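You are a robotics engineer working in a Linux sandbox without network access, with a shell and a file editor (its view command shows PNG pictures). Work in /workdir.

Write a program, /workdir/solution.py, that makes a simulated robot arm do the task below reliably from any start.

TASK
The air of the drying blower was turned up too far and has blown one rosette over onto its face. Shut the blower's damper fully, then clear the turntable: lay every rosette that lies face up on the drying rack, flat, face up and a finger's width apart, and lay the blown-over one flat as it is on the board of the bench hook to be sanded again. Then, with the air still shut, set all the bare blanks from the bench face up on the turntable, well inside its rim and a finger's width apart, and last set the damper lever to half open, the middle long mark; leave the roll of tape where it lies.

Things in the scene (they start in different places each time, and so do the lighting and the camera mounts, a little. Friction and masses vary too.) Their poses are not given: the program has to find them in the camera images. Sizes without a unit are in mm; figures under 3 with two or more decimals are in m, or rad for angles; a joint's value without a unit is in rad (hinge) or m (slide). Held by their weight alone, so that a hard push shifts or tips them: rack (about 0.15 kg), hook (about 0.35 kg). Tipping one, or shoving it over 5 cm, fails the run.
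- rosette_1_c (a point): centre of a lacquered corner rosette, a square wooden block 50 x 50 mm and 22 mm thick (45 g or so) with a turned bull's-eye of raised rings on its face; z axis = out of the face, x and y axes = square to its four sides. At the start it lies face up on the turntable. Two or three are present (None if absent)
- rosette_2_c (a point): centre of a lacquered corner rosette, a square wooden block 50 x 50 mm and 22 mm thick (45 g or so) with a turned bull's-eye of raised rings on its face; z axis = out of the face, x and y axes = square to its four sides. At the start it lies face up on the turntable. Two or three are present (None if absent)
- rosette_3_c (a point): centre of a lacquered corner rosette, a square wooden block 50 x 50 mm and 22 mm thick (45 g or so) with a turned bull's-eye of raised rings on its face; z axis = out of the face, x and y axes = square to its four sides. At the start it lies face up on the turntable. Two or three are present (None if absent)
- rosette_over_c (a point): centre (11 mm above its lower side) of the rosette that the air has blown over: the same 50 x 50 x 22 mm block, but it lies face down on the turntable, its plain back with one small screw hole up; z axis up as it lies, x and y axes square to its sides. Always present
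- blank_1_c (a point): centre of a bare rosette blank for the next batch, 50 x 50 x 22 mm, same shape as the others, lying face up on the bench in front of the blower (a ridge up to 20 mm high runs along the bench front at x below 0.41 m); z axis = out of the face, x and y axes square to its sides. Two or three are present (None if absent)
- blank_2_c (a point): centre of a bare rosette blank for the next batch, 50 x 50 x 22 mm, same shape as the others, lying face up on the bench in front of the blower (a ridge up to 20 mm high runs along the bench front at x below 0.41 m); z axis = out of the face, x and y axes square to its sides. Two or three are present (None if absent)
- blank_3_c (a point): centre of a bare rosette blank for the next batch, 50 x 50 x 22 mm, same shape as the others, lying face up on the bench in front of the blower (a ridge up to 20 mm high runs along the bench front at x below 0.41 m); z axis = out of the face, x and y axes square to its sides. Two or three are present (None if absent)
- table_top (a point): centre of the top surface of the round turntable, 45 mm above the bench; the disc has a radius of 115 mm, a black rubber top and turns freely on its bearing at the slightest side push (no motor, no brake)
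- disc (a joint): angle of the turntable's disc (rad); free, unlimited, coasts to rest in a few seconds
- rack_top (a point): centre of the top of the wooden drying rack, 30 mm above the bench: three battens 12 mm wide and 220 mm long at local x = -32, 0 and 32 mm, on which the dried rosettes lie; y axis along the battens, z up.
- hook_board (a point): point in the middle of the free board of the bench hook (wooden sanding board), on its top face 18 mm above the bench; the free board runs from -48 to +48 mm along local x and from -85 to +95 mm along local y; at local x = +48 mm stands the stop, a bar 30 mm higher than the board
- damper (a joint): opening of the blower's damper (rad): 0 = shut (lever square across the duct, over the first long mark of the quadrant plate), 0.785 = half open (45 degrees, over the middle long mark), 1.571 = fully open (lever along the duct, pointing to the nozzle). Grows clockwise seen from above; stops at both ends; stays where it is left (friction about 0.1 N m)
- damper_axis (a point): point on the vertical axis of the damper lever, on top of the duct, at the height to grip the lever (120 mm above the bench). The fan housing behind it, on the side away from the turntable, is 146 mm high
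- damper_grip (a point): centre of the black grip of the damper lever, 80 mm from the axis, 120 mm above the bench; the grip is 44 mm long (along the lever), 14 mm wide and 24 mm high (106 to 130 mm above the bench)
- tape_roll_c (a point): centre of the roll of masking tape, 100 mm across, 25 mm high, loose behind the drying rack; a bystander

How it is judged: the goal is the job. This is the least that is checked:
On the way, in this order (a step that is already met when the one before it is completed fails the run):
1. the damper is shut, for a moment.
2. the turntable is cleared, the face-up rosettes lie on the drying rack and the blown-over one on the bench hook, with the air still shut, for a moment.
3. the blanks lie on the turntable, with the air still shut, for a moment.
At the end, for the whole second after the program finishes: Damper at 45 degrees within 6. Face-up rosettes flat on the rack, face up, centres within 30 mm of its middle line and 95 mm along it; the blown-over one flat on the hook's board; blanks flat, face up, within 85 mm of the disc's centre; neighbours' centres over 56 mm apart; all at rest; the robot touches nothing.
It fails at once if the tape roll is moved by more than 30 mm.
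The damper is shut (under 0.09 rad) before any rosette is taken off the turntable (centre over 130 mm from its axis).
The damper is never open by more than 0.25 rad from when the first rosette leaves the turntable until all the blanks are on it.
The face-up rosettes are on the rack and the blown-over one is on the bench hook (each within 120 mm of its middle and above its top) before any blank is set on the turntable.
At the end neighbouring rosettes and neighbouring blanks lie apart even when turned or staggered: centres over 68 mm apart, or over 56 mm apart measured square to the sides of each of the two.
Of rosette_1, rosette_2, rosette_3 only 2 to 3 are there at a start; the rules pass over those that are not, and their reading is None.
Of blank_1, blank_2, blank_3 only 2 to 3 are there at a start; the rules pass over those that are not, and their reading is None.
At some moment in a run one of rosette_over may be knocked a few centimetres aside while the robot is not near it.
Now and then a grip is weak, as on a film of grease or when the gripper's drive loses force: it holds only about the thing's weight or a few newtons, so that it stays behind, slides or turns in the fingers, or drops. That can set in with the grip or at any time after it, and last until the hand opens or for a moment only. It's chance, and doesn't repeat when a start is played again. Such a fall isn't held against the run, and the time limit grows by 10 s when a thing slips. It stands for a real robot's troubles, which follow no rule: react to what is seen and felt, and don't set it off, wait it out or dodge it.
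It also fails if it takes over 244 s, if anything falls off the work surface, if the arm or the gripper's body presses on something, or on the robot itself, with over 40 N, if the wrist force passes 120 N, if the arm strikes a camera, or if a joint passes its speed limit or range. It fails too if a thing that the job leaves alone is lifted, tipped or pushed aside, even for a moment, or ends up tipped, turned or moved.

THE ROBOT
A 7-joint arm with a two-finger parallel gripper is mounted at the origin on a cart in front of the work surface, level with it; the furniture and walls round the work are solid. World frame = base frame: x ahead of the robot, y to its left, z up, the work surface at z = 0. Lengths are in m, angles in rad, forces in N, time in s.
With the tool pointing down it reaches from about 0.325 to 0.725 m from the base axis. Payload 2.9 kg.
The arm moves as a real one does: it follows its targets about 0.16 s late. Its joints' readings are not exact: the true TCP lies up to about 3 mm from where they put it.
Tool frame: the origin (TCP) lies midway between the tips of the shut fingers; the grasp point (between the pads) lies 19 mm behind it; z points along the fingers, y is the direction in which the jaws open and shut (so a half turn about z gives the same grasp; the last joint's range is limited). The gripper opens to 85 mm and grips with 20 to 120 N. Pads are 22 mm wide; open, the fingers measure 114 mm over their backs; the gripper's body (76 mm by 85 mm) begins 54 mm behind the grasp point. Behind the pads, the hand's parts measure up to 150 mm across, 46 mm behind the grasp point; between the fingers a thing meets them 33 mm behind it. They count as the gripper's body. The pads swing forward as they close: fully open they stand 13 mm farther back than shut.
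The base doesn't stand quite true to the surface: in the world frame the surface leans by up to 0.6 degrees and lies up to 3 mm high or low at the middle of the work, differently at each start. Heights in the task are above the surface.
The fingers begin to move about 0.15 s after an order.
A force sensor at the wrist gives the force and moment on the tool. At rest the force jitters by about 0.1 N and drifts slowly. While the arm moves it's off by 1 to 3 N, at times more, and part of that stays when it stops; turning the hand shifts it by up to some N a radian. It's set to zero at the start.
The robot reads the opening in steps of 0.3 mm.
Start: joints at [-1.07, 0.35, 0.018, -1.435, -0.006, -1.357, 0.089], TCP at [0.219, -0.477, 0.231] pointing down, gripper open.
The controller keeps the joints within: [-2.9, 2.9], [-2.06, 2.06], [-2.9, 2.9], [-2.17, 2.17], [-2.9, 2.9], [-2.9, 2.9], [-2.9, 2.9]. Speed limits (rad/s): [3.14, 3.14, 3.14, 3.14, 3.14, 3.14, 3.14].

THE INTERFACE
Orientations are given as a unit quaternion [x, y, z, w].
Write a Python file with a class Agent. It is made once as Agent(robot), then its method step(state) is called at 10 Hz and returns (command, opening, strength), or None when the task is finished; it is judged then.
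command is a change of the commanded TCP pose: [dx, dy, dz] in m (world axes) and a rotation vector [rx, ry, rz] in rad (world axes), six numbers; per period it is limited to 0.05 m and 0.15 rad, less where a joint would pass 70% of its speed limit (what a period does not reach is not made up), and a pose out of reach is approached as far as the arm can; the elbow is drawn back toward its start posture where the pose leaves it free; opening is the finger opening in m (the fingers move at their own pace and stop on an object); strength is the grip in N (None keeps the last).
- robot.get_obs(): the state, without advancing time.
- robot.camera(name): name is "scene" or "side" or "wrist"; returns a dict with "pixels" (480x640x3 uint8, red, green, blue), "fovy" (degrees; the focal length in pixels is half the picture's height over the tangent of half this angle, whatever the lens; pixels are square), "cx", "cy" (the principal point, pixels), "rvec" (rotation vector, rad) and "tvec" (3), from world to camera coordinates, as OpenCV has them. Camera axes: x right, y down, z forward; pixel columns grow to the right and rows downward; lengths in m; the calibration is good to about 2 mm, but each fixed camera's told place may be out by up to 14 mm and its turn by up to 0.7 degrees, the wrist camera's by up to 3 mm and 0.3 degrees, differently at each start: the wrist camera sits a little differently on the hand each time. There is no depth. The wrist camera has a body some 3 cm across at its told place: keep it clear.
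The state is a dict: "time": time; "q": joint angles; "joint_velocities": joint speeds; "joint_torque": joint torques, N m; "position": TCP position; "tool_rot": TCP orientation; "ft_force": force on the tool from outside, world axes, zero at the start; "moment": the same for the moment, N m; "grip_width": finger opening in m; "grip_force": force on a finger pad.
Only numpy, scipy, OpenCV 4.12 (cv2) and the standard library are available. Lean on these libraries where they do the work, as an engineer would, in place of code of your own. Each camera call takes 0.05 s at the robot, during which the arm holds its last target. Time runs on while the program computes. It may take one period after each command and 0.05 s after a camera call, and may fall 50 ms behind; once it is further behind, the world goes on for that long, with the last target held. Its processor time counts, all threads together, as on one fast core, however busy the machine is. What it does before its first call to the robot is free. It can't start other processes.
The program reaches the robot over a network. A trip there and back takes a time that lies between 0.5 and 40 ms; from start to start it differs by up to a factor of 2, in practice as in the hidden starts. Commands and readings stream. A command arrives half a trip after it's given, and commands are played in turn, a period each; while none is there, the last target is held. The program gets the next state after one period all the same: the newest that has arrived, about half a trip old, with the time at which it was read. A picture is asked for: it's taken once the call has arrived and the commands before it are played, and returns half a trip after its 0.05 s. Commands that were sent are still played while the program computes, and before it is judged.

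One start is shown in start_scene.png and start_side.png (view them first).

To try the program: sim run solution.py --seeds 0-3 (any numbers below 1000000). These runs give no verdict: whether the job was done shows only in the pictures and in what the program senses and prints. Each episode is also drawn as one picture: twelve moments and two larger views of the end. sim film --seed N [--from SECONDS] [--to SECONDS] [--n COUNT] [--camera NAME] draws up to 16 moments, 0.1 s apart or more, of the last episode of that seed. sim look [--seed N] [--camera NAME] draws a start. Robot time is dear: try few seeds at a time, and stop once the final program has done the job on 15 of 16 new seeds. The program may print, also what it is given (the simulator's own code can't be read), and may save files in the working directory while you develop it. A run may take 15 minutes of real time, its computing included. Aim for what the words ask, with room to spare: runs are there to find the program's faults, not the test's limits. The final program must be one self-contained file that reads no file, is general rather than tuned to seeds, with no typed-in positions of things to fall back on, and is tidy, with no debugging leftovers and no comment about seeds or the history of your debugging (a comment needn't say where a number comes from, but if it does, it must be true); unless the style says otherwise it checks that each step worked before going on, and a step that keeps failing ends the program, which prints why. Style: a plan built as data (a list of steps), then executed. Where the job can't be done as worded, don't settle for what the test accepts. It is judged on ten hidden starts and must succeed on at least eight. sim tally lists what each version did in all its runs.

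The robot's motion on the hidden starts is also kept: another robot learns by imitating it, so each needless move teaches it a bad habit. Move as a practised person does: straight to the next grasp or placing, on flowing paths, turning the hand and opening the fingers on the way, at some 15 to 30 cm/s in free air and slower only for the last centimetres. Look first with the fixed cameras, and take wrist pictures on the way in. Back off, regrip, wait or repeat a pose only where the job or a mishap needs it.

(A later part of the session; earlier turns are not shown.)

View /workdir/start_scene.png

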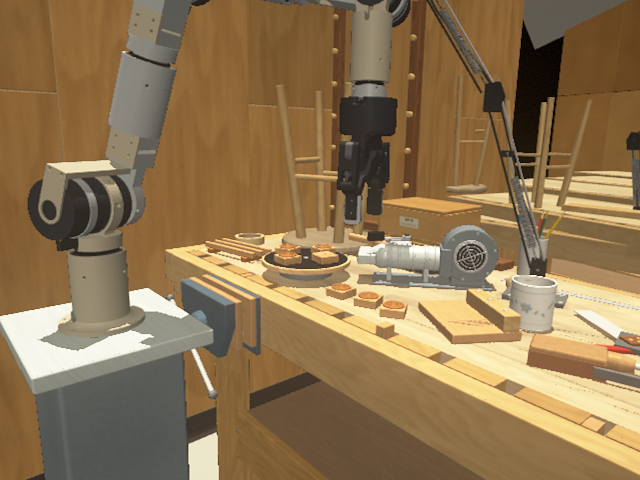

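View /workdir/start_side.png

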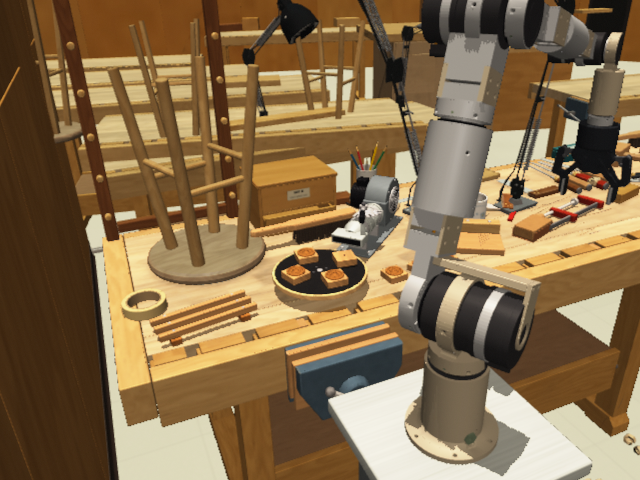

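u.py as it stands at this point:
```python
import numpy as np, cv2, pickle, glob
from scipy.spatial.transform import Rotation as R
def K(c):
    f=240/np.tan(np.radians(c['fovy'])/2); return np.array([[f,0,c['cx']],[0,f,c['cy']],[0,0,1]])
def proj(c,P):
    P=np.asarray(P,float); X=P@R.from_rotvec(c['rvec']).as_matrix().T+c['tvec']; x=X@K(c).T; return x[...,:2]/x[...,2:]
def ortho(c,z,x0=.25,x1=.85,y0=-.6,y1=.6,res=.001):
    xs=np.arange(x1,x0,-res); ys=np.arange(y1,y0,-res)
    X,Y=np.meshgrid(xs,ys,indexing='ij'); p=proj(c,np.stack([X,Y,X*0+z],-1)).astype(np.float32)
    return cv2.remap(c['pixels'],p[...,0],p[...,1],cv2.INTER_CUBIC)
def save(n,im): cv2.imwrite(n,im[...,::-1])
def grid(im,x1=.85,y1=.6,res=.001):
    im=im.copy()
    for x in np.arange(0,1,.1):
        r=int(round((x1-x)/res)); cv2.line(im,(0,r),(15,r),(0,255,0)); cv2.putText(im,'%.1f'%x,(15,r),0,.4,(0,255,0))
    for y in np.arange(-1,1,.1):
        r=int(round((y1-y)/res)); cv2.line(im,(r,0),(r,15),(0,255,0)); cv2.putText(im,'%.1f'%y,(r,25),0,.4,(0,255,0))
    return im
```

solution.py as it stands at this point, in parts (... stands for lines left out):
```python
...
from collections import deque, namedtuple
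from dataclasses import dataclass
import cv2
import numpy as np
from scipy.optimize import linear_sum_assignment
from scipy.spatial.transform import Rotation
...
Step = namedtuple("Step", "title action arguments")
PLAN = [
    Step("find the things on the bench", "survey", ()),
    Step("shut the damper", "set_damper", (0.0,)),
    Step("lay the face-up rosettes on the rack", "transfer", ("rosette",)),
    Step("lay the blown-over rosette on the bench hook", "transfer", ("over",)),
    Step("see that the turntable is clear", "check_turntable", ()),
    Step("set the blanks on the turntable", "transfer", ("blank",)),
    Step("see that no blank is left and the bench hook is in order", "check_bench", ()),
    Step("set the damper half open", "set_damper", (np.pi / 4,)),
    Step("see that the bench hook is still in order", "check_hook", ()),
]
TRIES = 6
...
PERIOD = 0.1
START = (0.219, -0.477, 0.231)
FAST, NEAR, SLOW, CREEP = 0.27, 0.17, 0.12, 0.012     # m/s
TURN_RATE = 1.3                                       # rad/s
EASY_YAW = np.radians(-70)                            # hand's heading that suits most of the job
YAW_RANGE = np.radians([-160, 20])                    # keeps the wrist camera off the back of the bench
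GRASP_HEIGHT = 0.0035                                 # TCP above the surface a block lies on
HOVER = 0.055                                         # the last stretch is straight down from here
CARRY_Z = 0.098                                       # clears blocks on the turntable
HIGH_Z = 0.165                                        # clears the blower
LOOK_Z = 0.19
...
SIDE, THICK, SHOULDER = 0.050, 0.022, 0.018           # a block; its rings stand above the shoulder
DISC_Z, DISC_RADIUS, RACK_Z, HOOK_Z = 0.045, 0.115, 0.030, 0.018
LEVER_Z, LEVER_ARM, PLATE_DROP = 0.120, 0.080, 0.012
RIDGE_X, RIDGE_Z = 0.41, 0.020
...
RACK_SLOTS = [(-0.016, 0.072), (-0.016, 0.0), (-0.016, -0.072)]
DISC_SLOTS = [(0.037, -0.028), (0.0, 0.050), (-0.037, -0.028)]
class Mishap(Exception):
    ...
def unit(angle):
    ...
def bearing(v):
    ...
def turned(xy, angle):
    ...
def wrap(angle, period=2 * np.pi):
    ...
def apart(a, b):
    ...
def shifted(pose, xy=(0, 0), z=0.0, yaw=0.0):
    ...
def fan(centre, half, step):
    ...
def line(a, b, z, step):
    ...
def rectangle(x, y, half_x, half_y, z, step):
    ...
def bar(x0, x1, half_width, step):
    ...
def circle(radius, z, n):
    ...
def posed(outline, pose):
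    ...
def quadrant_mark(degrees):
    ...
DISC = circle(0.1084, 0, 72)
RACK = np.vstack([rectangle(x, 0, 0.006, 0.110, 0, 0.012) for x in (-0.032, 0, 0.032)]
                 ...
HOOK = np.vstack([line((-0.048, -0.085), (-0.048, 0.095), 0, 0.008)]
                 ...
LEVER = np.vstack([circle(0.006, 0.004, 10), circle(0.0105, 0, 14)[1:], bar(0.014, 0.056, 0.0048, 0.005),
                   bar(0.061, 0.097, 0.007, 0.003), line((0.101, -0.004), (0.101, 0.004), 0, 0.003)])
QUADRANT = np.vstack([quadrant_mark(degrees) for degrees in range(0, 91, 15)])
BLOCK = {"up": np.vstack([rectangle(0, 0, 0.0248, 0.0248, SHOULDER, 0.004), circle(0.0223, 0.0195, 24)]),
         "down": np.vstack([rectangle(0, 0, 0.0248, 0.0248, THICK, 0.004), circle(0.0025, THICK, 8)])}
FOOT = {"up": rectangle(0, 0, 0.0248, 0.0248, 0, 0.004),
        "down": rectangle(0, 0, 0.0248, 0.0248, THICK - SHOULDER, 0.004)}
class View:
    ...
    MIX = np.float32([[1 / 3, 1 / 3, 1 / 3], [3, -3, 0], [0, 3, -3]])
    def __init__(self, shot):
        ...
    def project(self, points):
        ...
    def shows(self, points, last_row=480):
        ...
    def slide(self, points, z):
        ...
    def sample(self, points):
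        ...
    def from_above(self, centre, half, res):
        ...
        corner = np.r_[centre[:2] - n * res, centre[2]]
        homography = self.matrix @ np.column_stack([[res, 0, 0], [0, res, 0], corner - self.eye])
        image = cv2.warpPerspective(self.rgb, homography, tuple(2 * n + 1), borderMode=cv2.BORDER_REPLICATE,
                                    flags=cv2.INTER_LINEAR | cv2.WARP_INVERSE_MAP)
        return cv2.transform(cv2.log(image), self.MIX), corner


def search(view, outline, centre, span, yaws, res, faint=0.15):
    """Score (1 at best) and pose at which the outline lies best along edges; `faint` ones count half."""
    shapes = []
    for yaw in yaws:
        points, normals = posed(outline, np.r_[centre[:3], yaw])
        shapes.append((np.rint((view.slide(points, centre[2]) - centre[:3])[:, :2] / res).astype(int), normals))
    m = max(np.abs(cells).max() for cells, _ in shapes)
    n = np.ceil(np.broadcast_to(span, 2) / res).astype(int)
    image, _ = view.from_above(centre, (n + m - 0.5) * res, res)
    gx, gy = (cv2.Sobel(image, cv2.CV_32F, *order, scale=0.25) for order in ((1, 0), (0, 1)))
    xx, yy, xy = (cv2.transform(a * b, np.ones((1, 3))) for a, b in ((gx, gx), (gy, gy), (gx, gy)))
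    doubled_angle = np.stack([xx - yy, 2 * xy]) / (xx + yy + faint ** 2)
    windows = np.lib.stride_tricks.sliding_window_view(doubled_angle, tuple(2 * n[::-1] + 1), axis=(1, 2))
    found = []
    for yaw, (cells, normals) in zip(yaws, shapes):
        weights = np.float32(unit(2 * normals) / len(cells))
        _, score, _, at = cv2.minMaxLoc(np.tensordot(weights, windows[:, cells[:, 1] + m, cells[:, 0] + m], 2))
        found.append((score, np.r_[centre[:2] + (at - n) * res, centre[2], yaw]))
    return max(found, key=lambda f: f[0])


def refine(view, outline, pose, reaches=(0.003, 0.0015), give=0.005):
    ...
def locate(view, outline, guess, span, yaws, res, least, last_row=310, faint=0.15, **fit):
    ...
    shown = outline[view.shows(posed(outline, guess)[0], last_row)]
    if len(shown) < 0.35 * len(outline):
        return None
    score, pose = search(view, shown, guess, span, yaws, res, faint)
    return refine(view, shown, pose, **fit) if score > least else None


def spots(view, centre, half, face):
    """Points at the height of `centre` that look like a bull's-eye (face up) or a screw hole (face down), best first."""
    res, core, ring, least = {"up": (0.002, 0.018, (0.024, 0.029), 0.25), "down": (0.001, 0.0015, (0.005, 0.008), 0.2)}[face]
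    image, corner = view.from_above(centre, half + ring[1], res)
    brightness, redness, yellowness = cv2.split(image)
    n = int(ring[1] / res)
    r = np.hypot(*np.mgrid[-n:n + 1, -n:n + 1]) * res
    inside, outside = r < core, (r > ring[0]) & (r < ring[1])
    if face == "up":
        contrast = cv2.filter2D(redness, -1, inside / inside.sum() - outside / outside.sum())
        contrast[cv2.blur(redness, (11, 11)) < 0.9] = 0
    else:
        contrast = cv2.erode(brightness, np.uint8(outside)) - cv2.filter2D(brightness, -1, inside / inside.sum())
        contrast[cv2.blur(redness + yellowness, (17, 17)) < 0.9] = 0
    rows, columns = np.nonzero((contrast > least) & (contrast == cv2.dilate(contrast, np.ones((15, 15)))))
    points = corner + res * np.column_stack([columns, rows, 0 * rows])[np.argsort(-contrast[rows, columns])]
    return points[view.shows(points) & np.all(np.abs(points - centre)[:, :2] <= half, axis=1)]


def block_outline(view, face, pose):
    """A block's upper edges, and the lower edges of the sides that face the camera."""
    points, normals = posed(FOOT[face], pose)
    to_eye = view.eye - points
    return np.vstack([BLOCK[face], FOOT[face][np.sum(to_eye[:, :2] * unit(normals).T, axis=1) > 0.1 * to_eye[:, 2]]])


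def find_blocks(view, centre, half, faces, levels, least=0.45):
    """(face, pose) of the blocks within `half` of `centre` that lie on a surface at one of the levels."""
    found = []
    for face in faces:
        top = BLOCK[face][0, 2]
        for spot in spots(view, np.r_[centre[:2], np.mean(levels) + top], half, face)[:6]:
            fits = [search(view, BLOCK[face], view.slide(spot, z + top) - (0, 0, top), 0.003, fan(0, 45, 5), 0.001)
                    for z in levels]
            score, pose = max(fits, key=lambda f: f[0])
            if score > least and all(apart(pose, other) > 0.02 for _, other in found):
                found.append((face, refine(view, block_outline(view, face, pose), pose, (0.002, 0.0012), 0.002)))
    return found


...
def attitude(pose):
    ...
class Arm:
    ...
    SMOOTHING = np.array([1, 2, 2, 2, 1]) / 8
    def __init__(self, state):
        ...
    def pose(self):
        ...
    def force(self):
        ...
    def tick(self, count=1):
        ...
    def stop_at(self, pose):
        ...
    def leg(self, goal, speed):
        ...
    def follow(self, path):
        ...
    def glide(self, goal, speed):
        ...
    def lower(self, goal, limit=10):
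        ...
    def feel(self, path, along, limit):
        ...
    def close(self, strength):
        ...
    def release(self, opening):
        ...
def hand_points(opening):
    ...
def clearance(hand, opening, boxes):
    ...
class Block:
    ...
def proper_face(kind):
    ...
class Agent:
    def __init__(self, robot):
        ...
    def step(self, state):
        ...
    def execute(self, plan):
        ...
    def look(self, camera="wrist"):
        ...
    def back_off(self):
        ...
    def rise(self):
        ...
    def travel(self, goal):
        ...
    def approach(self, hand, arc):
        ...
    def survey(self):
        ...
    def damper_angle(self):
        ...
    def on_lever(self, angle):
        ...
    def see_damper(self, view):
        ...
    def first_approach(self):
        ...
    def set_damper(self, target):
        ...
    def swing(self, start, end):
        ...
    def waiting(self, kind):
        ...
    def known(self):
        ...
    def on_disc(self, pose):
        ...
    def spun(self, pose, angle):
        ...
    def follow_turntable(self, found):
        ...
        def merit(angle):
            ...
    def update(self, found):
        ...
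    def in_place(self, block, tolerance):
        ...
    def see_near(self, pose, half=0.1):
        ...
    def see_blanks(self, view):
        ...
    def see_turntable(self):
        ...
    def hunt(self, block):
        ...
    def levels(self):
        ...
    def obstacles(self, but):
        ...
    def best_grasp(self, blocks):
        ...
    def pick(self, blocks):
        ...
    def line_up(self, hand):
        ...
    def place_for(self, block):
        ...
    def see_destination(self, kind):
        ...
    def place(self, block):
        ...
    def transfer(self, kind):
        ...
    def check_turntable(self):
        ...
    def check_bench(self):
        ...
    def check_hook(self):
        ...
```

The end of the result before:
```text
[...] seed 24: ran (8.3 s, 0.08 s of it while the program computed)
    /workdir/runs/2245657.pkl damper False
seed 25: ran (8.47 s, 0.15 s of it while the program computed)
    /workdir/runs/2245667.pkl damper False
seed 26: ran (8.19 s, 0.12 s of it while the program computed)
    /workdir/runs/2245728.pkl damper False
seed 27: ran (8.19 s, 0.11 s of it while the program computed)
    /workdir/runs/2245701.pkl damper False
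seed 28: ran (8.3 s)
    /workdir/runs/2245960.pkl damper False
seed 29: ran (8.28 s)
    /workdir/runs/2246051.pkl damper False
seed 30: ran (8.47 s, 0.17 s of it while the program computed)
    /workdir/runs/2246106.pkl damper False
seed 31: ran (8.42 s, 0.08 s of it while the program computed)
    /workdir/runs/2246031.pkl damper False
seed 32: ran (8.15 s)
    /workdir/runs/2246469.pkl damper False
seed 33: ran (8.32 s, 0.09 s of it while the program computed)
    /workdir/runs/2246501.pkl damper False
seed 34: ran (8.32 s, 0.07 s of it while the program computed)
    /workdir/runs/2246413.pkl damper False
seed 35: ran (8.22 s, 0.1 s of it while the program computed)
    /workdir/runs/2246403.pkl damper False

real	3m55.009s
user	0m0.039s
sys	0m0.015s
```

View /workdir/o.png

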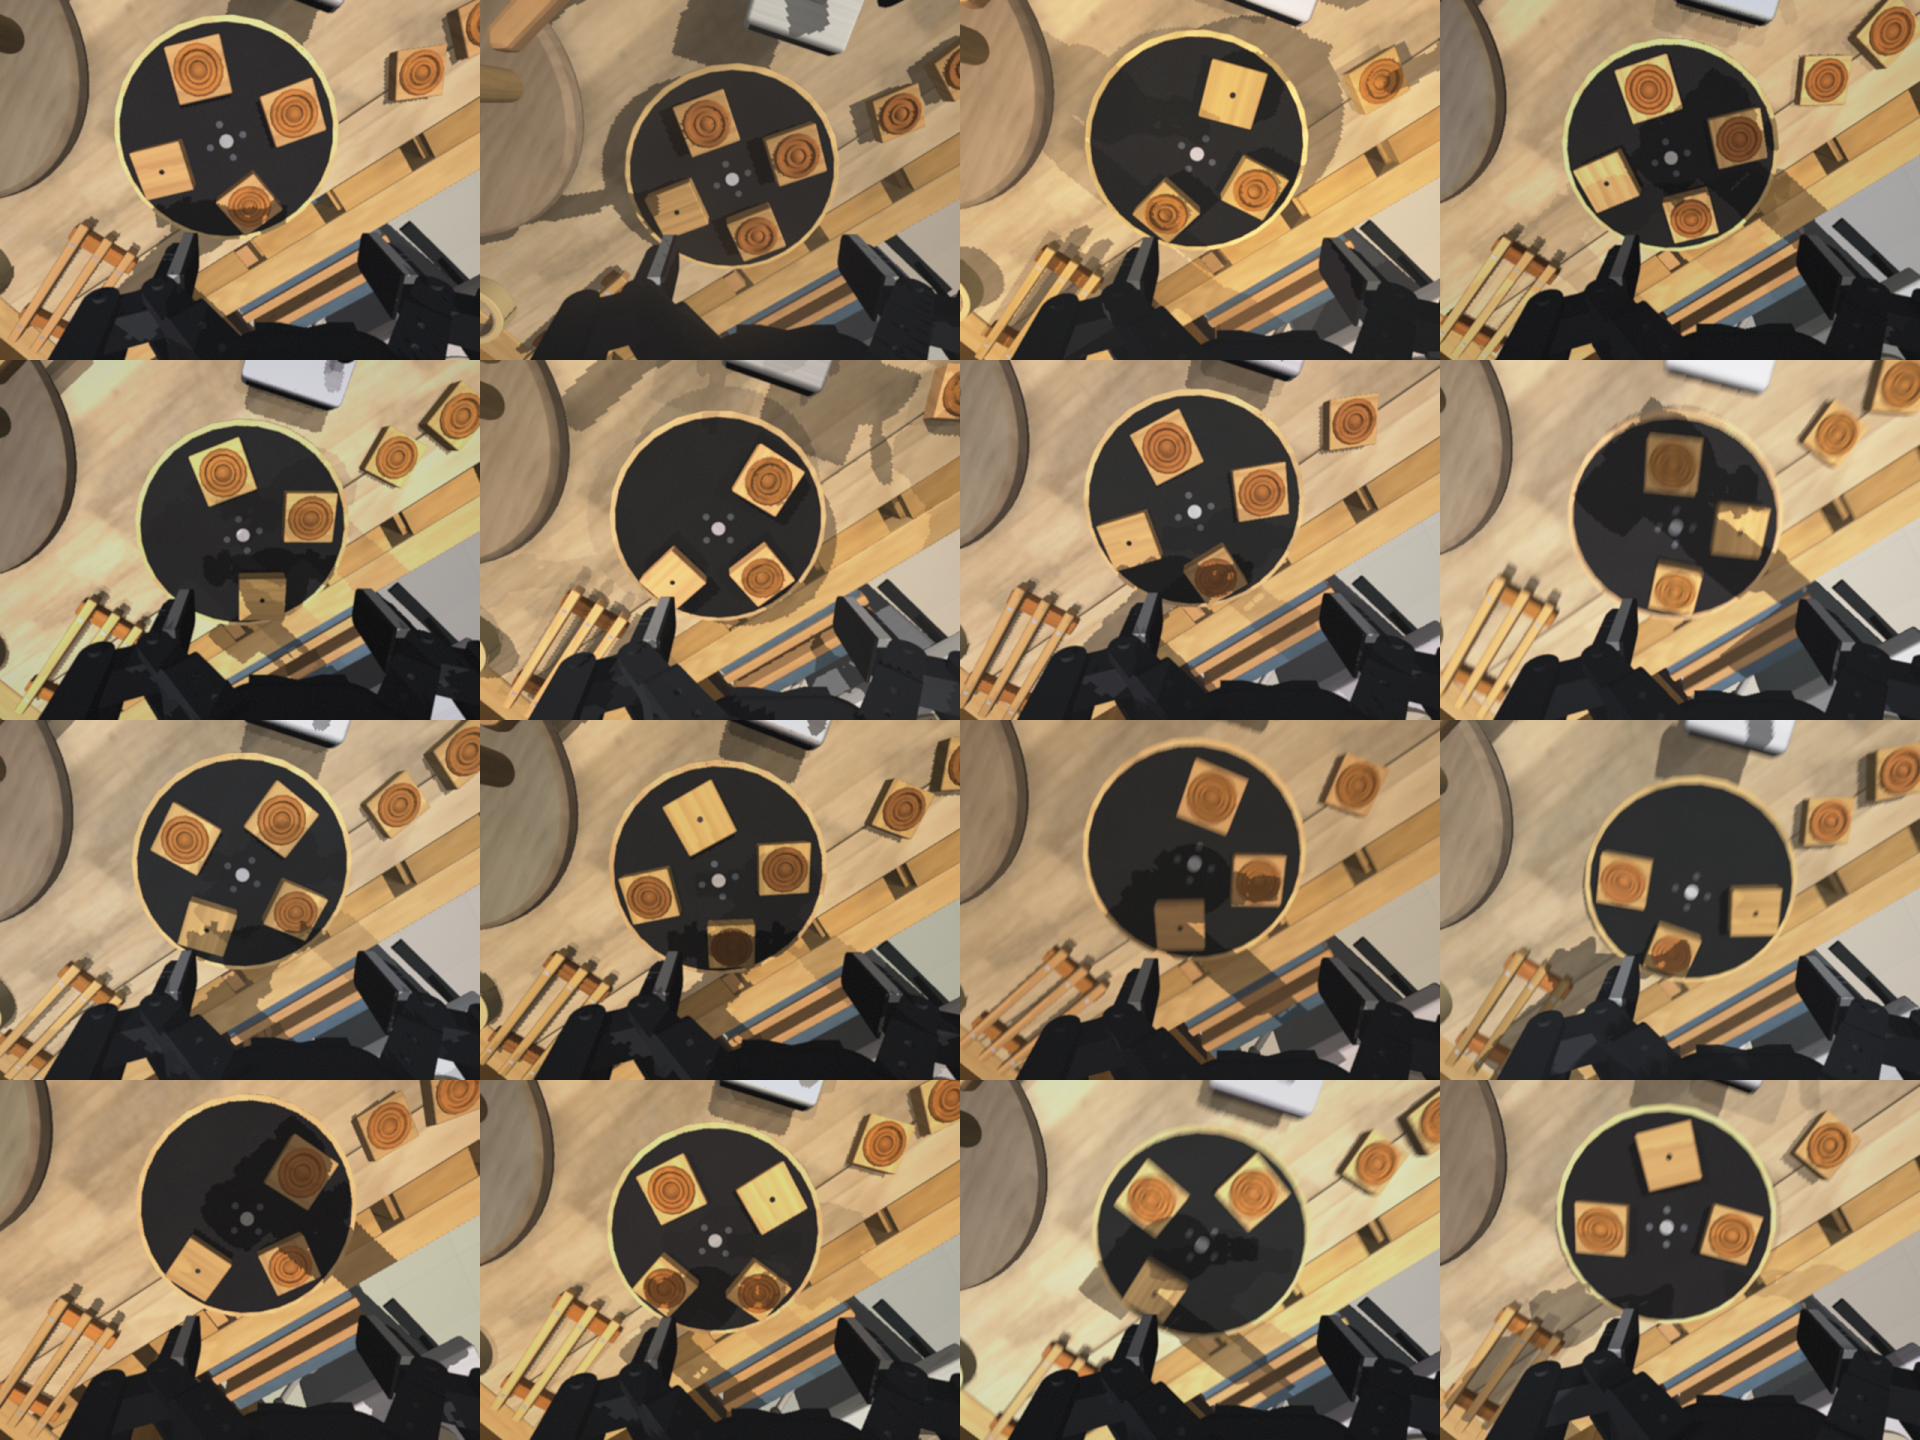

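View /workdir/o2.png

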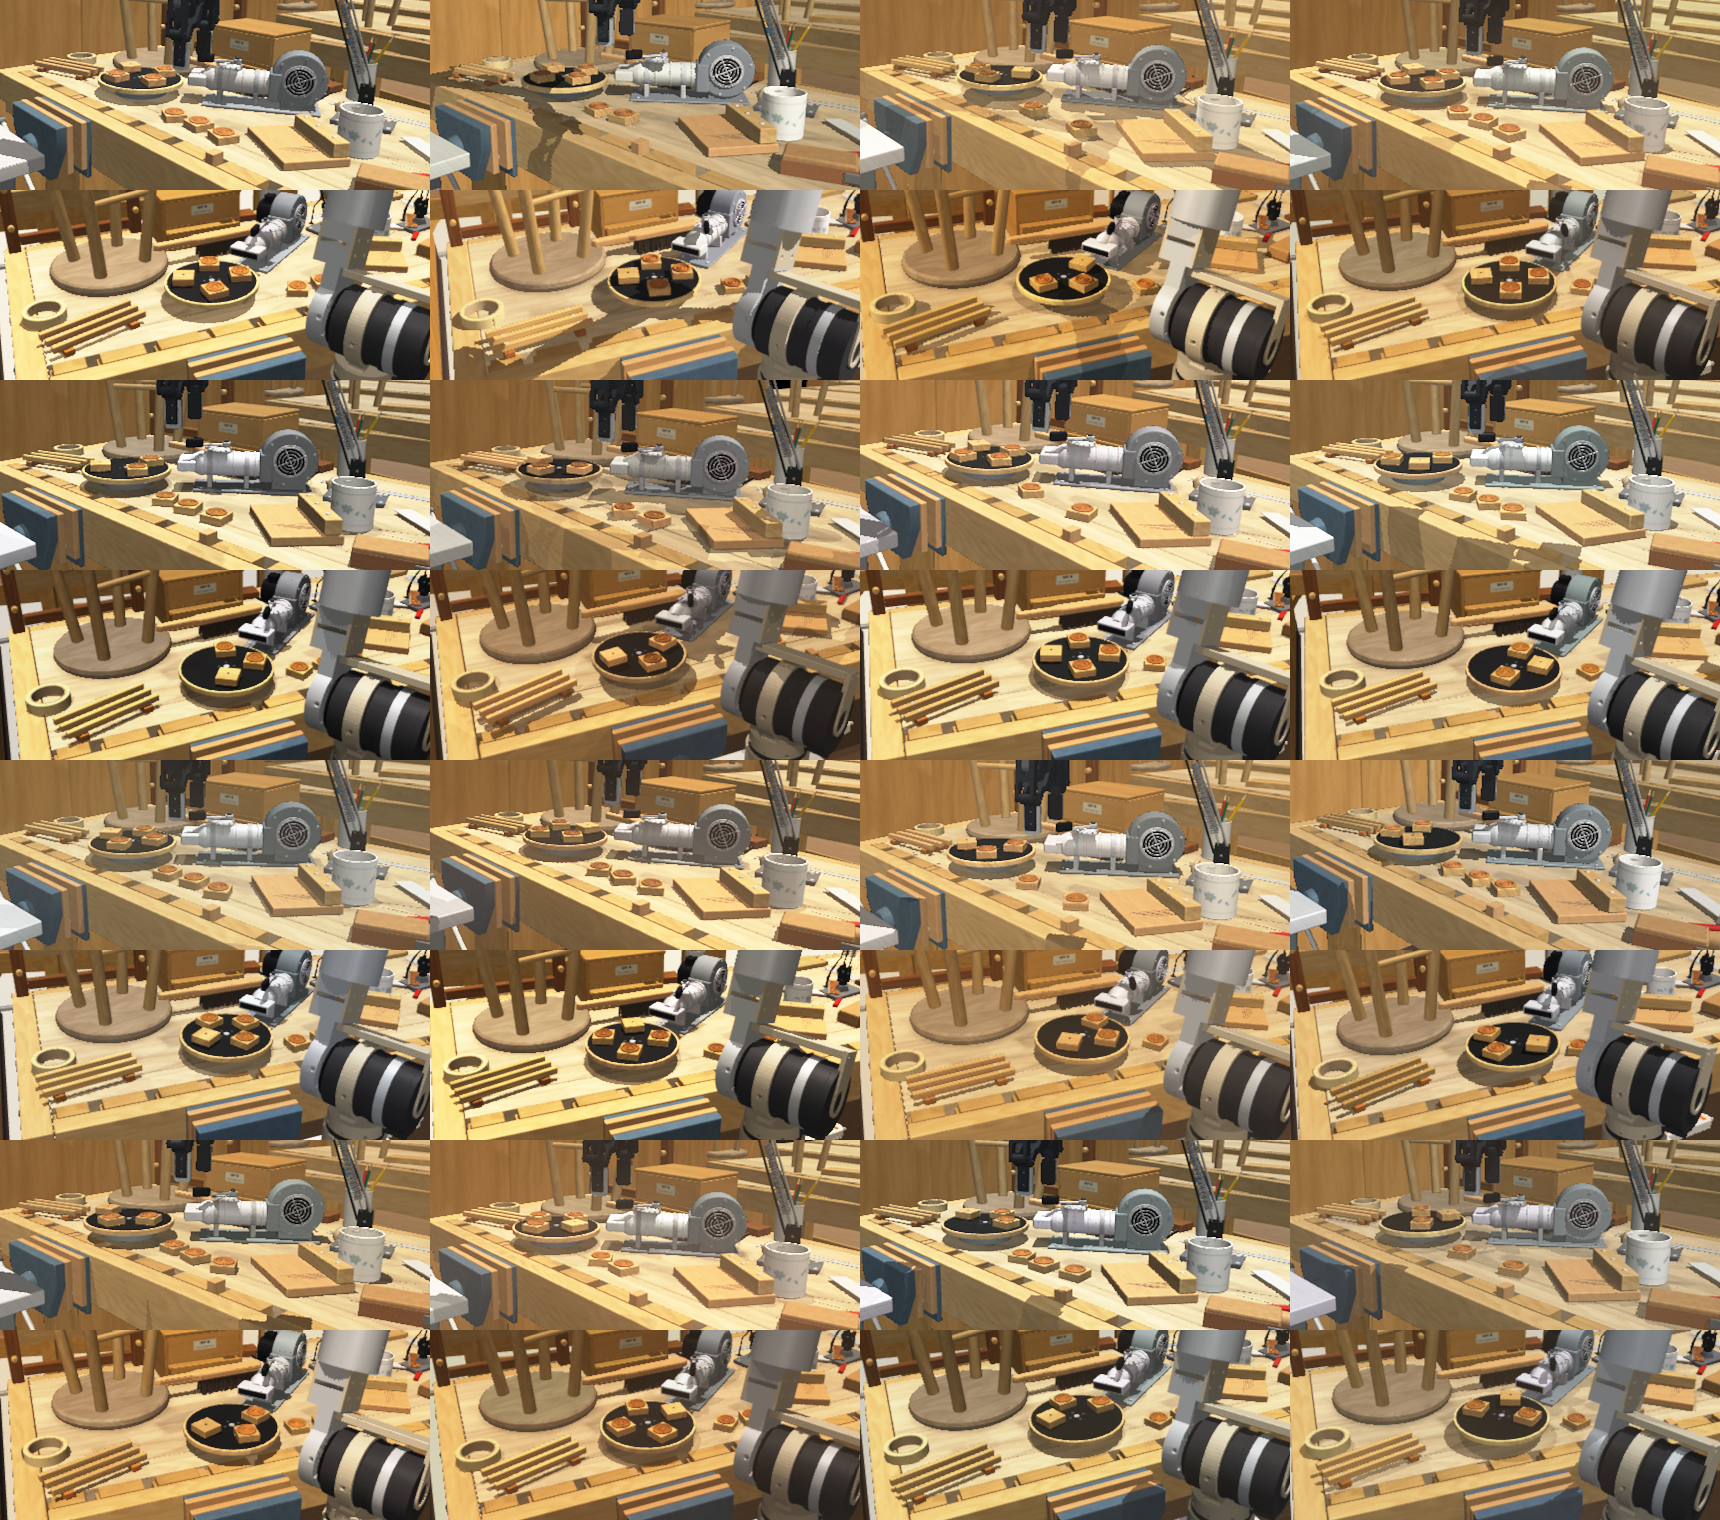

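```bash
cd /workdir; mv runs fly; python3 - <<'E'
exec(open('ed.py').read())
rep('''def search(view, outline, centre, span, yaws, res, faint=0.15):
    """Score (1 at best) and pose at which the outline lies best along edges; `faint` ones count half."""''','''def search(view, outline, centre, span, yaws, res, faint=0.15, shading=1.0):
    """Score (1 at best) and pose at which the outline lies best along edges.

    `faint` edges count half; `shading` weighs changes of brightness, such as shadows, against those of colour.
    """''')
rep("np.ones((1, 3)))","np.array([[shading ** 2, 1, 1]]))")
done()
E
cat > e1.py <<'E'
from u import *
from solution import *
np.set_printoptions(precision=0,suppress=True,linewidth=250)
RR=[pickle.load(open(f,'rb')) for f in sorted(glob.glob('fly/*'))]
U=np.array([1e3,1e3,1e3,57.3]);T=[];ims=[]
for L,S in RR:
    w=L[0]['w']; V=[View(c) for c in S[:9]]
    disc=locate(V[5],DISC,w['disc'],.045,[0],.002,.35,faint=.5,reaches=(.008,.002))
    g=np.array([.48,.34,.028,.2]); sh=RACK[V[8].shows(posed(RACK,g)[0],310)]
    s,rack=search(V[8],sh,g,.05,fan(.2,14,2),.002,.15,0); rack=refine(V[8],sh,rack,give=.002)
    im=S[8]['pixels'].copy()
    for u in V[8].project(posed(RACK,rack)[0]): cv2.circle(im,tuple(u.round().astype(int)),2,(0,255,0),-1)
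    ims.append(im); T.append((disc,rack))
    cor=(disc-w['disc'])*[1,1,0,0]
    o='d%s r%s %.2f'%(cor[:2]*1e3,rack*U,s)
    for sh_,fa in((1,.3),(.3,.2),(0,.15),(0,.3)):
        s,p=search(V[1],RACK[::2],np.array([.52,0,.03]),(.16,.56),fan(0,84,6),.005,fa,sh_); o+=' | %.2f %s'%(s,((p+cor-rack)*U)[[0,1,3]])
    for i in (5,7):
      g=rack+[.02,.01,0,0]; sh=RACK[V[i].shows(posed(RACK,g)[0],310 if i==7 else 400)]
      for sh_ in (1,0):
        s,p=search(V[i],sh,g,.07,fan(.2,14,2),.002,.15,sh_); o+=' W %.2f %s'%(s,((p-rack)*U)[[0,1,3]])
    print(o)
pickle.dump(T,open('truth.pkl','wb'))
save('o.png',cv2.resize(np.vstack([np.hstack(ims[i:i+4]) for i in range(0,16,4)]),None,fx=.75,fy=.75,interpolation=cv2.INTER_AREA))
E
python3 e1.py | tr -d '.' | sed 's/  */ /g'
```

View /workdir/o.png

```text
d[33 -7] r[492 331 26 17] 079 | 048 [-4 -3 1] | 047 [-4 -3 1] | 049 [-4 -3 1] | 038 [-4 -3 1] W 068 [6 0 1] W 069 [ 8 -6 -1] W 083 [0 0 1] W 082 [0 0 1]
d[-18 -1] r[456 316 27 6] 065 | 032 [-9 3 0] | 037 [-9 3 0] | 042 [-9 3 0] | 029 [-9 3 0] W 030 [ -4 -30 -4] W 025 [14 34 12] W 082 [ 0 4 -0] W 071 [ 0 4 -0]
d[14 -7] r[479 347 26 16] 080 | 037 [-29 -14 2] | 031 [ 1 -4 2] | 031 [ 1 -4 2] | 022 [111 156 62] W 072 [2 2 1] W 066 [ 6 2 -1] W 086 [ 2 0 -1] W 085 [ 0 2 -1]
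d[11 1] r[493 338 25 14] 078 | 036 [-37 -7 4] | 033 [-37 -7 4] | 036 [-7 3 4] | 023 [-7 3 4] W 076 [ 4 2 -0] W 070 [ 4 2 -0] W 085 [ 0 4 -0] W 084 [ 0 4 -0]
d[-5 8] r[484 309 29 17] 080 | 051 [-29 -6 1] | 051 [1 4 1] | 053 [1 4 1] | 042 [1 4 1] W 068 [ 8 2 -1] W 062 [ 8 2 -1] W 084 [-0 2 1] W 083 [-0 2 1]
d[-1 2] r[484 325 25 18] 079 | 042 [5 2 0] | 045 [5 2 0] | 047 [5 2 0] | 037 [5 2 0] W 077 [ 4 2 -0] W 073 [ 6 -4 -0] W 082 [ 0 0 -0] W 079 [ 0 0 -0]
d[18 1] r[484 342 27 20] 087 | 047 [-12 3 -2] | 043 [ 8 3 -2] | 046 [ 8 3 -2] | 031 [ 8 3 -2] W 074 [ 8 -2 -0] W 069 [ 8 -8 -0] W 085 [-0 2 -0] W 086 [-0 2 -0]
d[4 4] r[505 329 25 18] 074 | 046 [-7 9 0] | 046 [-7 9 0] | 049 [-7 9 0] | 037 [-7 9 0] W 078 [2 2 2] W 076 [ 4 -2 2] W 076 [ 0 4 -0] W 075 [-2 8 -0]
d[12 -7] r[490 348 25 9] 082 | 039 [-33 -5 3] | 037 [-33 -5 3] | 038 [-33 -5 3] | 027 [-33 -5 3] W 064 [ 8 4 -1] W 065 [ 6 -6 1] W 088 [-0 0 1] W 086 [-0 0 1]
d[8 1] r[506 345 25 13] 079 | 039 [-32 -10 -1] | 037 [-32 -10 -1] | 039 [-32 -10 -1] | 030 [-32 -10 -1] W 072 [6 0 0] W 068 [ 8 -8 0] W 089 [0 0 0] W 087 [0 0 0]
d[25 -9] r[474 317 27 5] 072 | 031 [-4 -5 1] | 028 [ 1 -30 1] | 032 [ 1 -30 1] | 022 [ 1 165 -77] W 071 [ 2 -2 0] W 070 [ 2 -2 0] W 078 [0 6 0] W 076 [0 8 0]
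d[-11 -3] r[493 316 24 16] 071 | 043 [-9 6 2] | 034 [-9 6 2] | 031 [-9 6 2] | 026 [ -39 -434 32] W 071 [ 4 -4 1] W 071 [ 4 -4 1] W 077 [ 0 6 -1] W 075 [ 0 4 -1]
d[ 25 -12] r[460 335 28 17] 070 | 044 [ 0 -2 1] | 040 [ 0 -2 1] | 042 [ 0 -2 1] | 026 [ 0 -2 1] W 079 [4 0 0] W 074 [4 0 0] W 082 [0 4 0] W 080 [0 4 0]
d[10 4] r[485 310 26 16] 079 | 046 [0 4 2] | 049 [0 4 2] | 052 [0 4 2] | 040 [0 4 2] W 079 [ 4 0 -1] W 074 [ 2 -2 1] W 080 [0 2 1] W 079 [0 2 1]
d[-2 -3] r[461 350 28 13] 076 | 037 [-2 11 -1] | 033 [ 8 -19 -1] | 035 [ 8 -19 -1] | 022 [203 136 65] W 044 [ 8 6 -2] W 045 [ 2 -2 2] W 083 [0 4 0] W 084 [0 4 0]
d[26 -3] r[484 330 27 15] 079 | 031 [-4 8 -3] | 027 [-4 3 3] | 029 [-4 3 3] | 019 [161 143 63] W 067 [8 0 1] W 066 [10 -4 -1] W 085 [-2 6 1] W 083 [-2 6 1]
```

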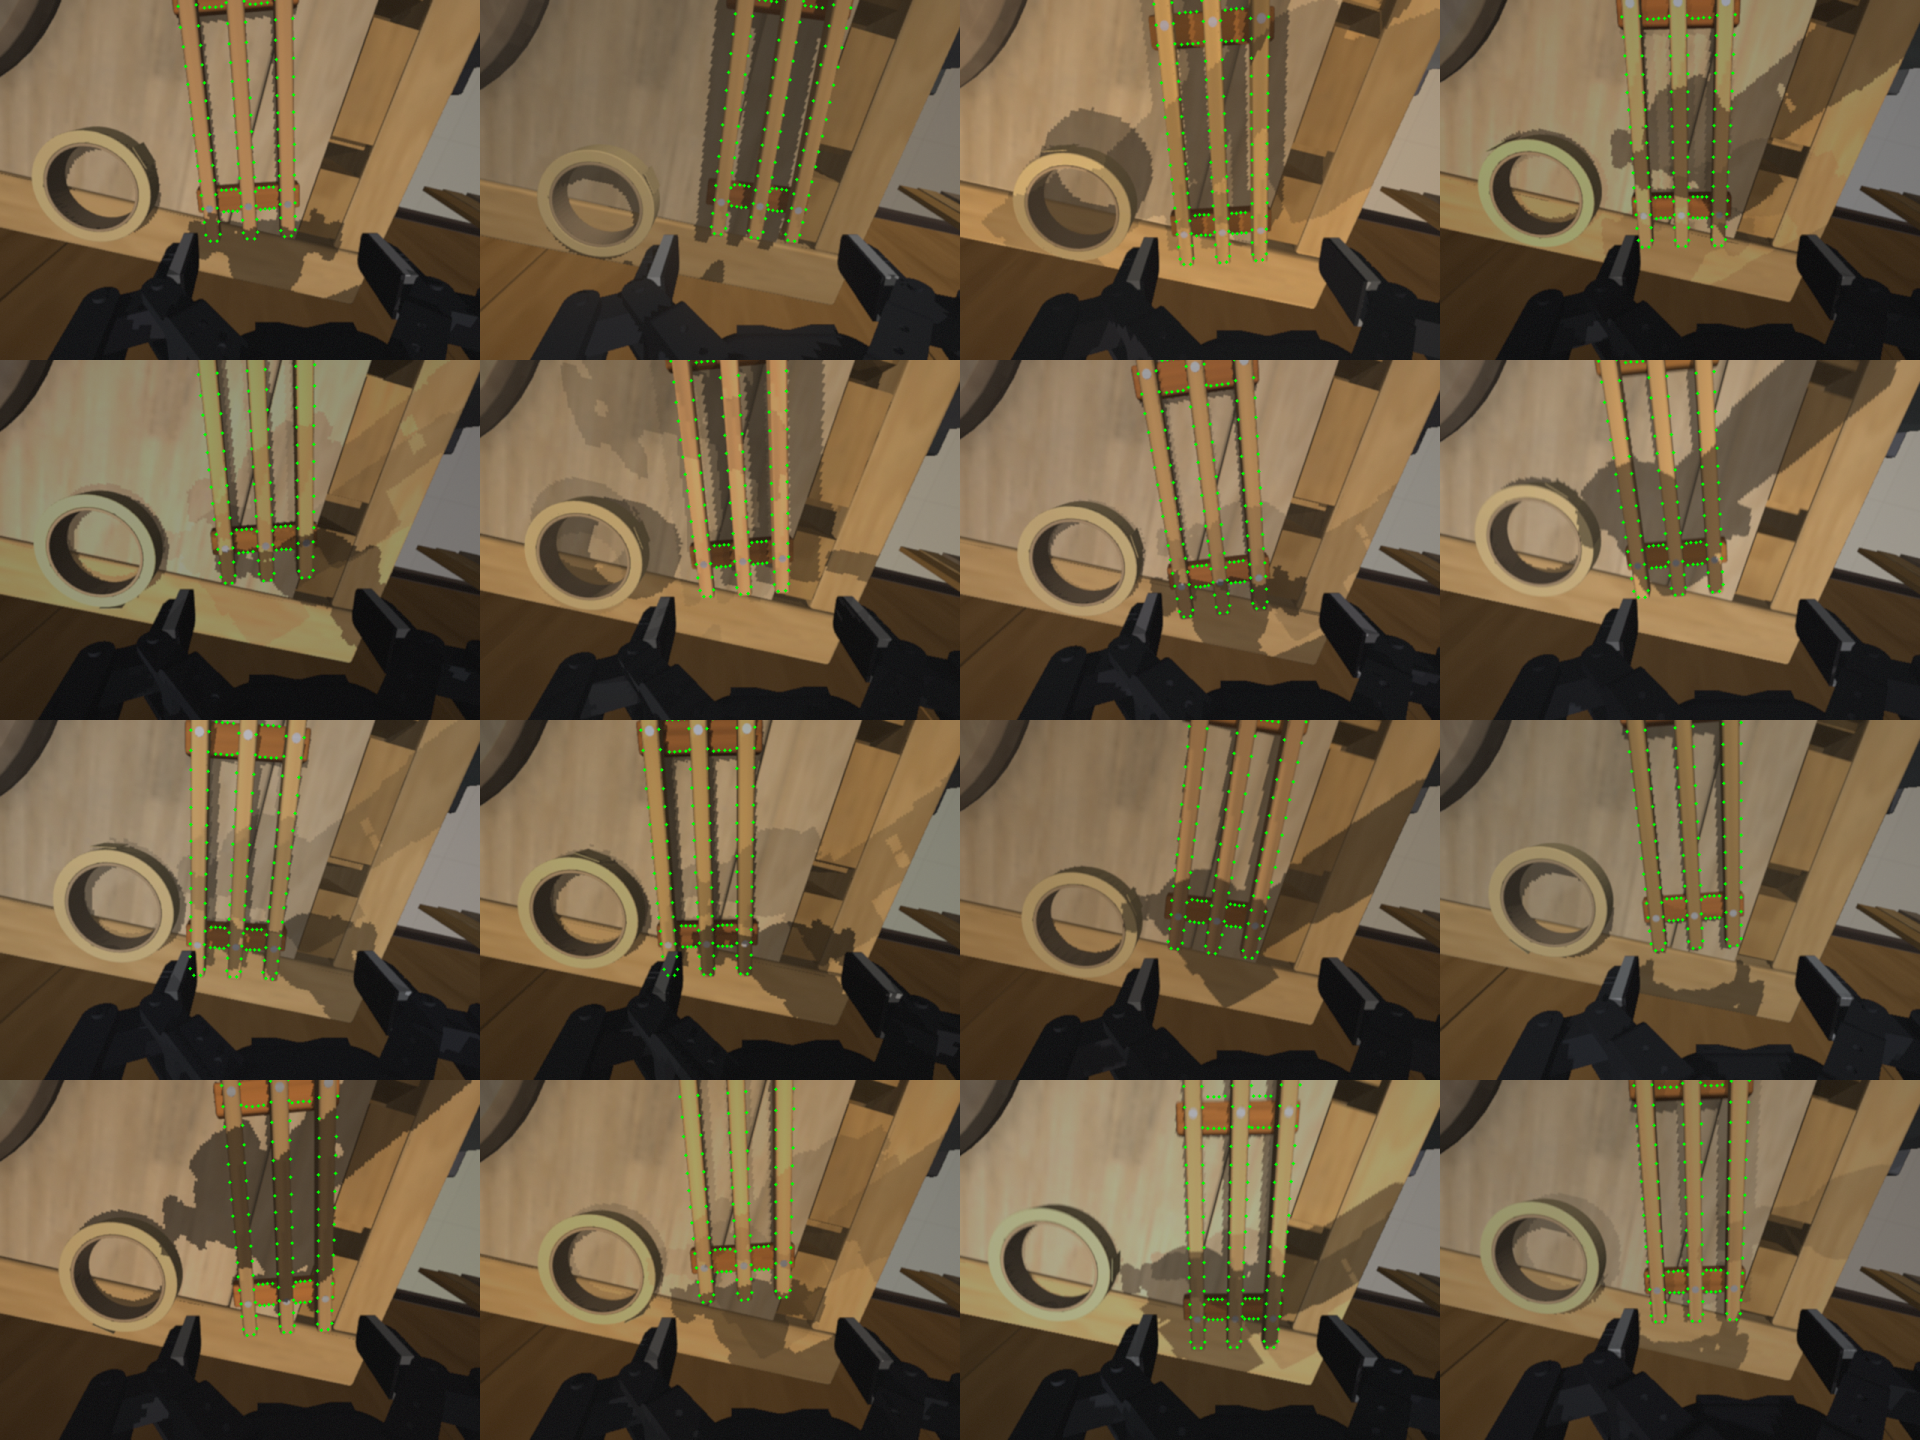

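```bash
cd /workdir; python3 - <<'E'
exec(open('ed.py').read())
between("def spots(","def block_outline",'''def spots(view, centre, half, face):
    """Points at the height of `centre` that look like a bull's-eye (face up) or a screw hole (face down), best first."""
    res, core, ring, least = {"up": (0.002, 0.017, (0.025, 0.030), 0.45), "down": (0.001, 0.0015, (0.005, 0.008), 0.1)}[face]
    image, corner = view.from_above(centre, half + ring[1], res)
    brightness, warmth = image[..., 0].copy(), image[..., 1] + image[..., 2]
    n = int(ring[1] / res)
    r = np.hypot(*np.mgrid[-n:n + 1, -n:n + 1]) * res
    inside, outside = r < core, (r > ring[0]) & (r < ring[1])
    if face == "up":
        contrast = cv2.erode(cv2.blur(warmth, (3, 3)), np.uint8(inside)) - cv2.filter2D(warmth, -1, outside / outside.sum())
        contrast[contrast > least] = cv2.filter2D(warmth, -1, np.float32(r < 0.022))[contrast > least]
    else:
        contrast = cv2.erode(brightness, np.uint8(outside)) - cv2.filter2D(brightness, -1, inside / inside.sum())
        contrast[cv2.blur(warmth, (17, 17)) < 0.7] = 0
    rows, columns = np.nonzero((contrast > least) & (contrast == cv2.dilate(contrast, np.ones((15, 15)))))
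    points = corner + res * np.column_stack([columns, rows, 0 * rows])[np.argsort(-contrast[rows, columns])]
    return points[view.shows(points) & np.all(np.abs(points - centre)[:, :2] <= half, axis=1)]


''')
between("def find_blocks","\n\n\n# ----",'''def ring_contrast(view, pose):
    """How much more orange a block's middle is than its corners."""
    def warmth(outline):
        rgb = view.sample(posed(outline, pose)[0][None])[0]
        return np.median(3 * np.log(rgb[:, 0] * rgb[:, 1] ** 0 / rgb[:, 2]))
    return warmth(circle(0.013, SHOULDER, 16)) - warmth(circle(0.029, SHOULDER, 8)[1::2])


def find_blocks(view, centre, half, faces, levels, least=0.35):
    """(face, pose) of the blocks within `half` of `centre` that lie on a surface at one of the levels."""
    fits = []
    for face in faces:
        top = BLOCK[face][0, 2]
        for spot in spots(view, np.r_[centre[:2], np.mean(levels) + top], half, face)[:6]:
            score, pose = max((search(view, BLOCK[face], view.slide(spot, z + top) - (0, 0, top), 0.0045, fan(0, 45, 5), 0.0015)
                               for z in levels), key=lambda fit: fit[0])
            if DBG is not None: DBG.append((face[0], round(score,2), round(float(ring_contrast(view,pose)),2)))
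            if score > least and (ring_contrast(view, pose) > 0.6) == (face == "up"):
                fits.append((score, face, pose))
    found = []
    for _, face, pose in sorted(fits, key=lambda fit: -fit[0]):
        if all(apart(pose, other) > 0.03 for _, other in found):
            found.append((face, refine(view, block_outline(view, face, pose), pose, (0.0025, 0.0012), 0.002)))
    return found
DBG=None''')
done()
E
cat > e2.py <<'E'
from u import *
import solution as so
from solution import *
RR=[pickle.load(open(f,'rb')) for f in sorted(glob.glob('fly/*'))]; T=pickle.load(open('truth.pkl','rb'))
def fmt(): return ' '.join('%s%d/%.1f'%(a,b*100,c) for a,b,c in so.DBG)
for (L,S),(disc,rack) in zip(RR,T):
    print()
    for i in (5,6):
        so.DBG=[]; f=find_blocks(View(S[i]),disc,.115,['up','down'],[disc[2]]); print(' disc',''.join(a[0] for a,b in f),[round((b[2]-disc[2])*1e3) for a,b in f],fmt())
    o=''
    for i in (2,3,4):
        so.DBG=[]; f=find_blocks(View(S[i]),np.array([.52,-.21]),.17,['up'],[0]); o+=' | %d %s'%(sum(apart(b,disc)>.135 for a,b in f),fmt())
    print(' bench',len(spots(View(S[0]),np.array([.5,-.24,.018]),.13,'up')),o)
E
python3 e2.py
```

```text

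 disc uudu [0, 1, 0, 1] u94/1.2 u94/1.2 u84/1.1 d87/0.0
 disc uuud [0, -1, 1, 0] u96/1.2 u94/1.2 u88/1.2 d87/0.0
 bench 3  | 3 u87/1.0 u90/1.0 u86/1.1 u34/-0.0 | 3 u89/1.0 u90/1.0 u84/1.1 | 3 u88/1.0 u89/1.0 u88/1.0 u24/0.3 u35/0.0 u37/0.0

 disc uuud [1, 0, 0, 0] u91/0.8 u88/0.8 u87/0.7 d68/-0.0
 disc uuud [0, 0, 0, 0] u92/0.8 u91/0.8 u89/0.8 d78/-0.0
 bench 2  | 1 u67/0.7 u79/0.6 u35/-0.0 | 2 u86/0.7 u83/0.7 u28/0.0 u23/0.2 u26/-0.0 | 2 u84/0.8 u83/0.7 u28/0.4 u32/0.1 u35/0.1

 disc duu [1, 0, 1] u90/1.1 u88/1.0 d94/-0.1
 disc duu [1, 0, 1] u91/1.2 u89/1.2 d93/-0.1 d10/0.0
 bench 2  | 2 u90/0.9 u88/0.9 u19/0.3 u28/0.1 u18/0.1 | 2 u84/0.9 u88/1.0 | 2 u85/0.9 u89/0.9 u19/0.1 u33/-0.2 u31/0.0

 disc uduu [0, 0, 0, 1] u96/1.6 u87/1.3 u91/1.0 u28/0.5 u19/0.1 u25/1.1 d95/-0.0 d19/0.3
 disc uudu [0, 0, -1, 1] u95/1.6 u94/1.4 u85/1.1 u28/0.2 d86/0.1 d18/0.4
 bench 3  | 3 u85/1.4 u85/1.2 u82/0.9 u21/0.5 u23/-0.0 | 3 u83/1.4 u84/1.6 u83/1.0 | 3 u84/1.5 u87/1.4 u80/0.9 u27/0.2

 disc uud [1, -1, 0] u95/1.4 u92/1.0 u25/0.5 u24/0.1 u19/0.1 u22/0.9 d79/0.0 d18/-0.2
 disc uud [0, -1, 0] u96/1.5 u93/1.2 u25/0.2 u20/-0.0 u26/1.3 d80/0.0
 bench 3  | 3 u86/1.3 u86/1.2 u85/1.1 u23/0.0 | 3 u82/1.4 u80/1.0 u79/0.8 u24/0.1 u23/0.1 | 3 u84/1.4 u84/1.2 u83/0.8 u20/0.5 u22/0.8 u28/0.3

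 disc uud [1, 2, 0] u89/1.2 u90/1.2 u20/0.4 u41/-0.0 d70/-0.0
 disc uud [2, 1, 0] u92/1.3 u90/1.2 u28/0.1 u30/1.5 u23/0.8 d79/-0.2
 bench 2  | 2 u87/0.8 u89/0.7 u30/0.1 | 2 u85/0.7 u83/0.7 u16/0.1 | 2 u80/0.7 u83/0.7 u19/0.8 u28/0.0 u35/-0.2

 disc uudu [0, 0, 0, 1] u96/1.0 u92/1.0 u81/0.7 u38/0.4 u24/0.0 u27/0.1 d89/-0.1
 disc uud [0, 0, 0] u96/1.1 u93/1.1 u85/0.5 u23/0.1 u25/-0.1 d83/-0.1
 bench 2  | 2 u88/0.9 u86/0.9 u25/0.1 | 2 u86/0.9 u83/1.0 u28/0.2 | 2 u86/0.9 u83/0.9 u19/1.0 u25/-0.0 u28/0.1

 disc udu [3, 2, 1] u74/1.1 u78/0.8 u33/0.4 u48/0.1 u27/-0.1 u28/0.1 d74/-0.0
 disc udu [1, 0, 3] u79/1.1 u90/0.9 u19/0.1 u21/0.7 d88/-0.1
 bench 3  | 3 u82/0.9 u76/0.7 u74/0.8 | 3 u74/0.9 u79/0.9 u72/0.7 | 3 u86/0.9 u87/0.9 u84/1.0 u24/0.0 u24/-0.0

 disc uuud [1, 0, 0, 0] u94/1.1 u91/1.1 u92/1.0 u21/0.2 d90/-0.0
 disc uuud [1, 0, 0, 0] u93/1.2 u93/1.2 u92/1.0 u33/0.1 u27/0.0 d88/-0.1
 bench 3  | 3 u85/1.0 u86/1.0 u87/1.0 u31/0.1 | 3 u90/1.0 u84/1.0 u82/0.8 | 2 u84/1.0 u88/1.0 u76/0.6 u18/0.5 u19/0.3 u31/0.1

 disc duu [1, 1, -1] u94/0.9 u92/0.7 u85/0.1 u20/0.2 d97/0.0 d19/0.0
 disc duu [0, -1, 0] u90/1.0 u90/0.9 u85/0.4 d96/0.0 d3/0.5 d10/0.3 d10/0.0
 bench 3  | 3 u85/0.8 u87/0.8 u85/0.7 u22/0.6 u19/-0.1 | 3 u87/0.8 u86/0.8 u79/0.6 u21/0.2 | 3 u88/0.8 u89/0.8 u80/0.7 u26/0.4 u30/-0.1 u33/0.0

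 disc ud [1, 3] u88/0.9 u80/0.5 u23/0.3 u43/0.1 d71/0.0
 disc uud [0, 0, 2] u90/1.0 u91/1.0 u44/0.1 d77/0.0
 bench 2  | 2 u69/0.8 u76/0.9 u24/0.5 u17/-0.3 | 2 u79/0.9 u78/0.9 | 2 u86/0.9 u84/0.9 u24/0.2 u15/0.2 u32/0.2 u33/0.2

 disc udu [2, 2, 2] u82/0.9 u75/0.6 u54/0.0 u24/0.3 u28/-0.1 u23/0.1 d78/0.0
 disc udu [3, 0, 1] u88/1.0 u81/0.9 u37/0.2 u22/0.1 d84/0.0 d7/-0.0
 bench 3  | 3 u78/0.8 u83/0.8 u82/0.8 u24/0.9 | 3 u79/0.8 u80/0.8 u79/0.8 | 3 u82/0.8 u84/0.9 u85/0.8 u25/0.2 u41/0.1 u33/0.1

 disc udu [1, 1, 1] u89/1.2 u93/0.9 u27/0.2 u23/0.1 u27/-0.0 d91/0.0
 disc uud [0, 1, 1] u93/0.9 u86/0.9 u20/0.1 u22/0.1 d82/0.0
 bench 3  | 3 u89/1.1 u84/1.1 u81/0.9 u28/-0.0 u14/0.8 | 3 u85/1.1 u82/1.1 u75/0.8 u23/0.1 u21/0.2 u22/2.0 | 3 u85/1.1 u77/1.2 u81/1.1 u31/-0.0 u22/0.2

 disc duuu [1, 0, 1, 0] u94/1.6 u80/0.9 u84/0.9 u39/0.3 u24/0.1 u32/-0.0 d96/-0.1 d6/0.9
 disc duuu [0, 0, 0, 1] u94/1.7 u84/1.0 u75/0.8 u24/0.2 u33/0.0 d97/-0.1
 bench 2  | 2 u86/1.4 u85/1.2 u21/0.4 u18/0.9 | 2 u87/1.0 u86/1.1 | 2 u85/1.1 u88/1.0 u28/0.0 u28/0.1

 disc uud [2, 2, 1] u83/1.6 u78/1.6 u24/0.3 u41/0.0 u45/0.1 d63/0.0
 disc uud [0, 1, 2] u95/1.6 u91/1.7 u49/0.0 u31/0.1 u30/-0.0 u39/0.1 d75/0.0
 bench 3  | 3 u76/1.5 u76/1.0 u74/1.1 u24/-0.1 | 3 u76/1.4 u71/1.3 u77/1.1 | 3 u83/1.4 u84/1.5 u84/1.4 u18/0.4

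 disc uud [1, 1, 3] u89/1.1 u91/1.1 u35/0.2 u55/-0.0 d89/-0.0 d18/0.7 d16/0.3
 disc duu [0, 1, 0] u90/1.1 u91/1.2 d94/-0.0 d9/0.4
 bench 2  | 2 u83/1.0 u86/1.0 u25/0.1 u21/-0.0 | 2 u84/1.0 u85/1.0 | 2 u85/1.0 u86/1.0 u30/0.0 u25/0.2 u26/0.1
```

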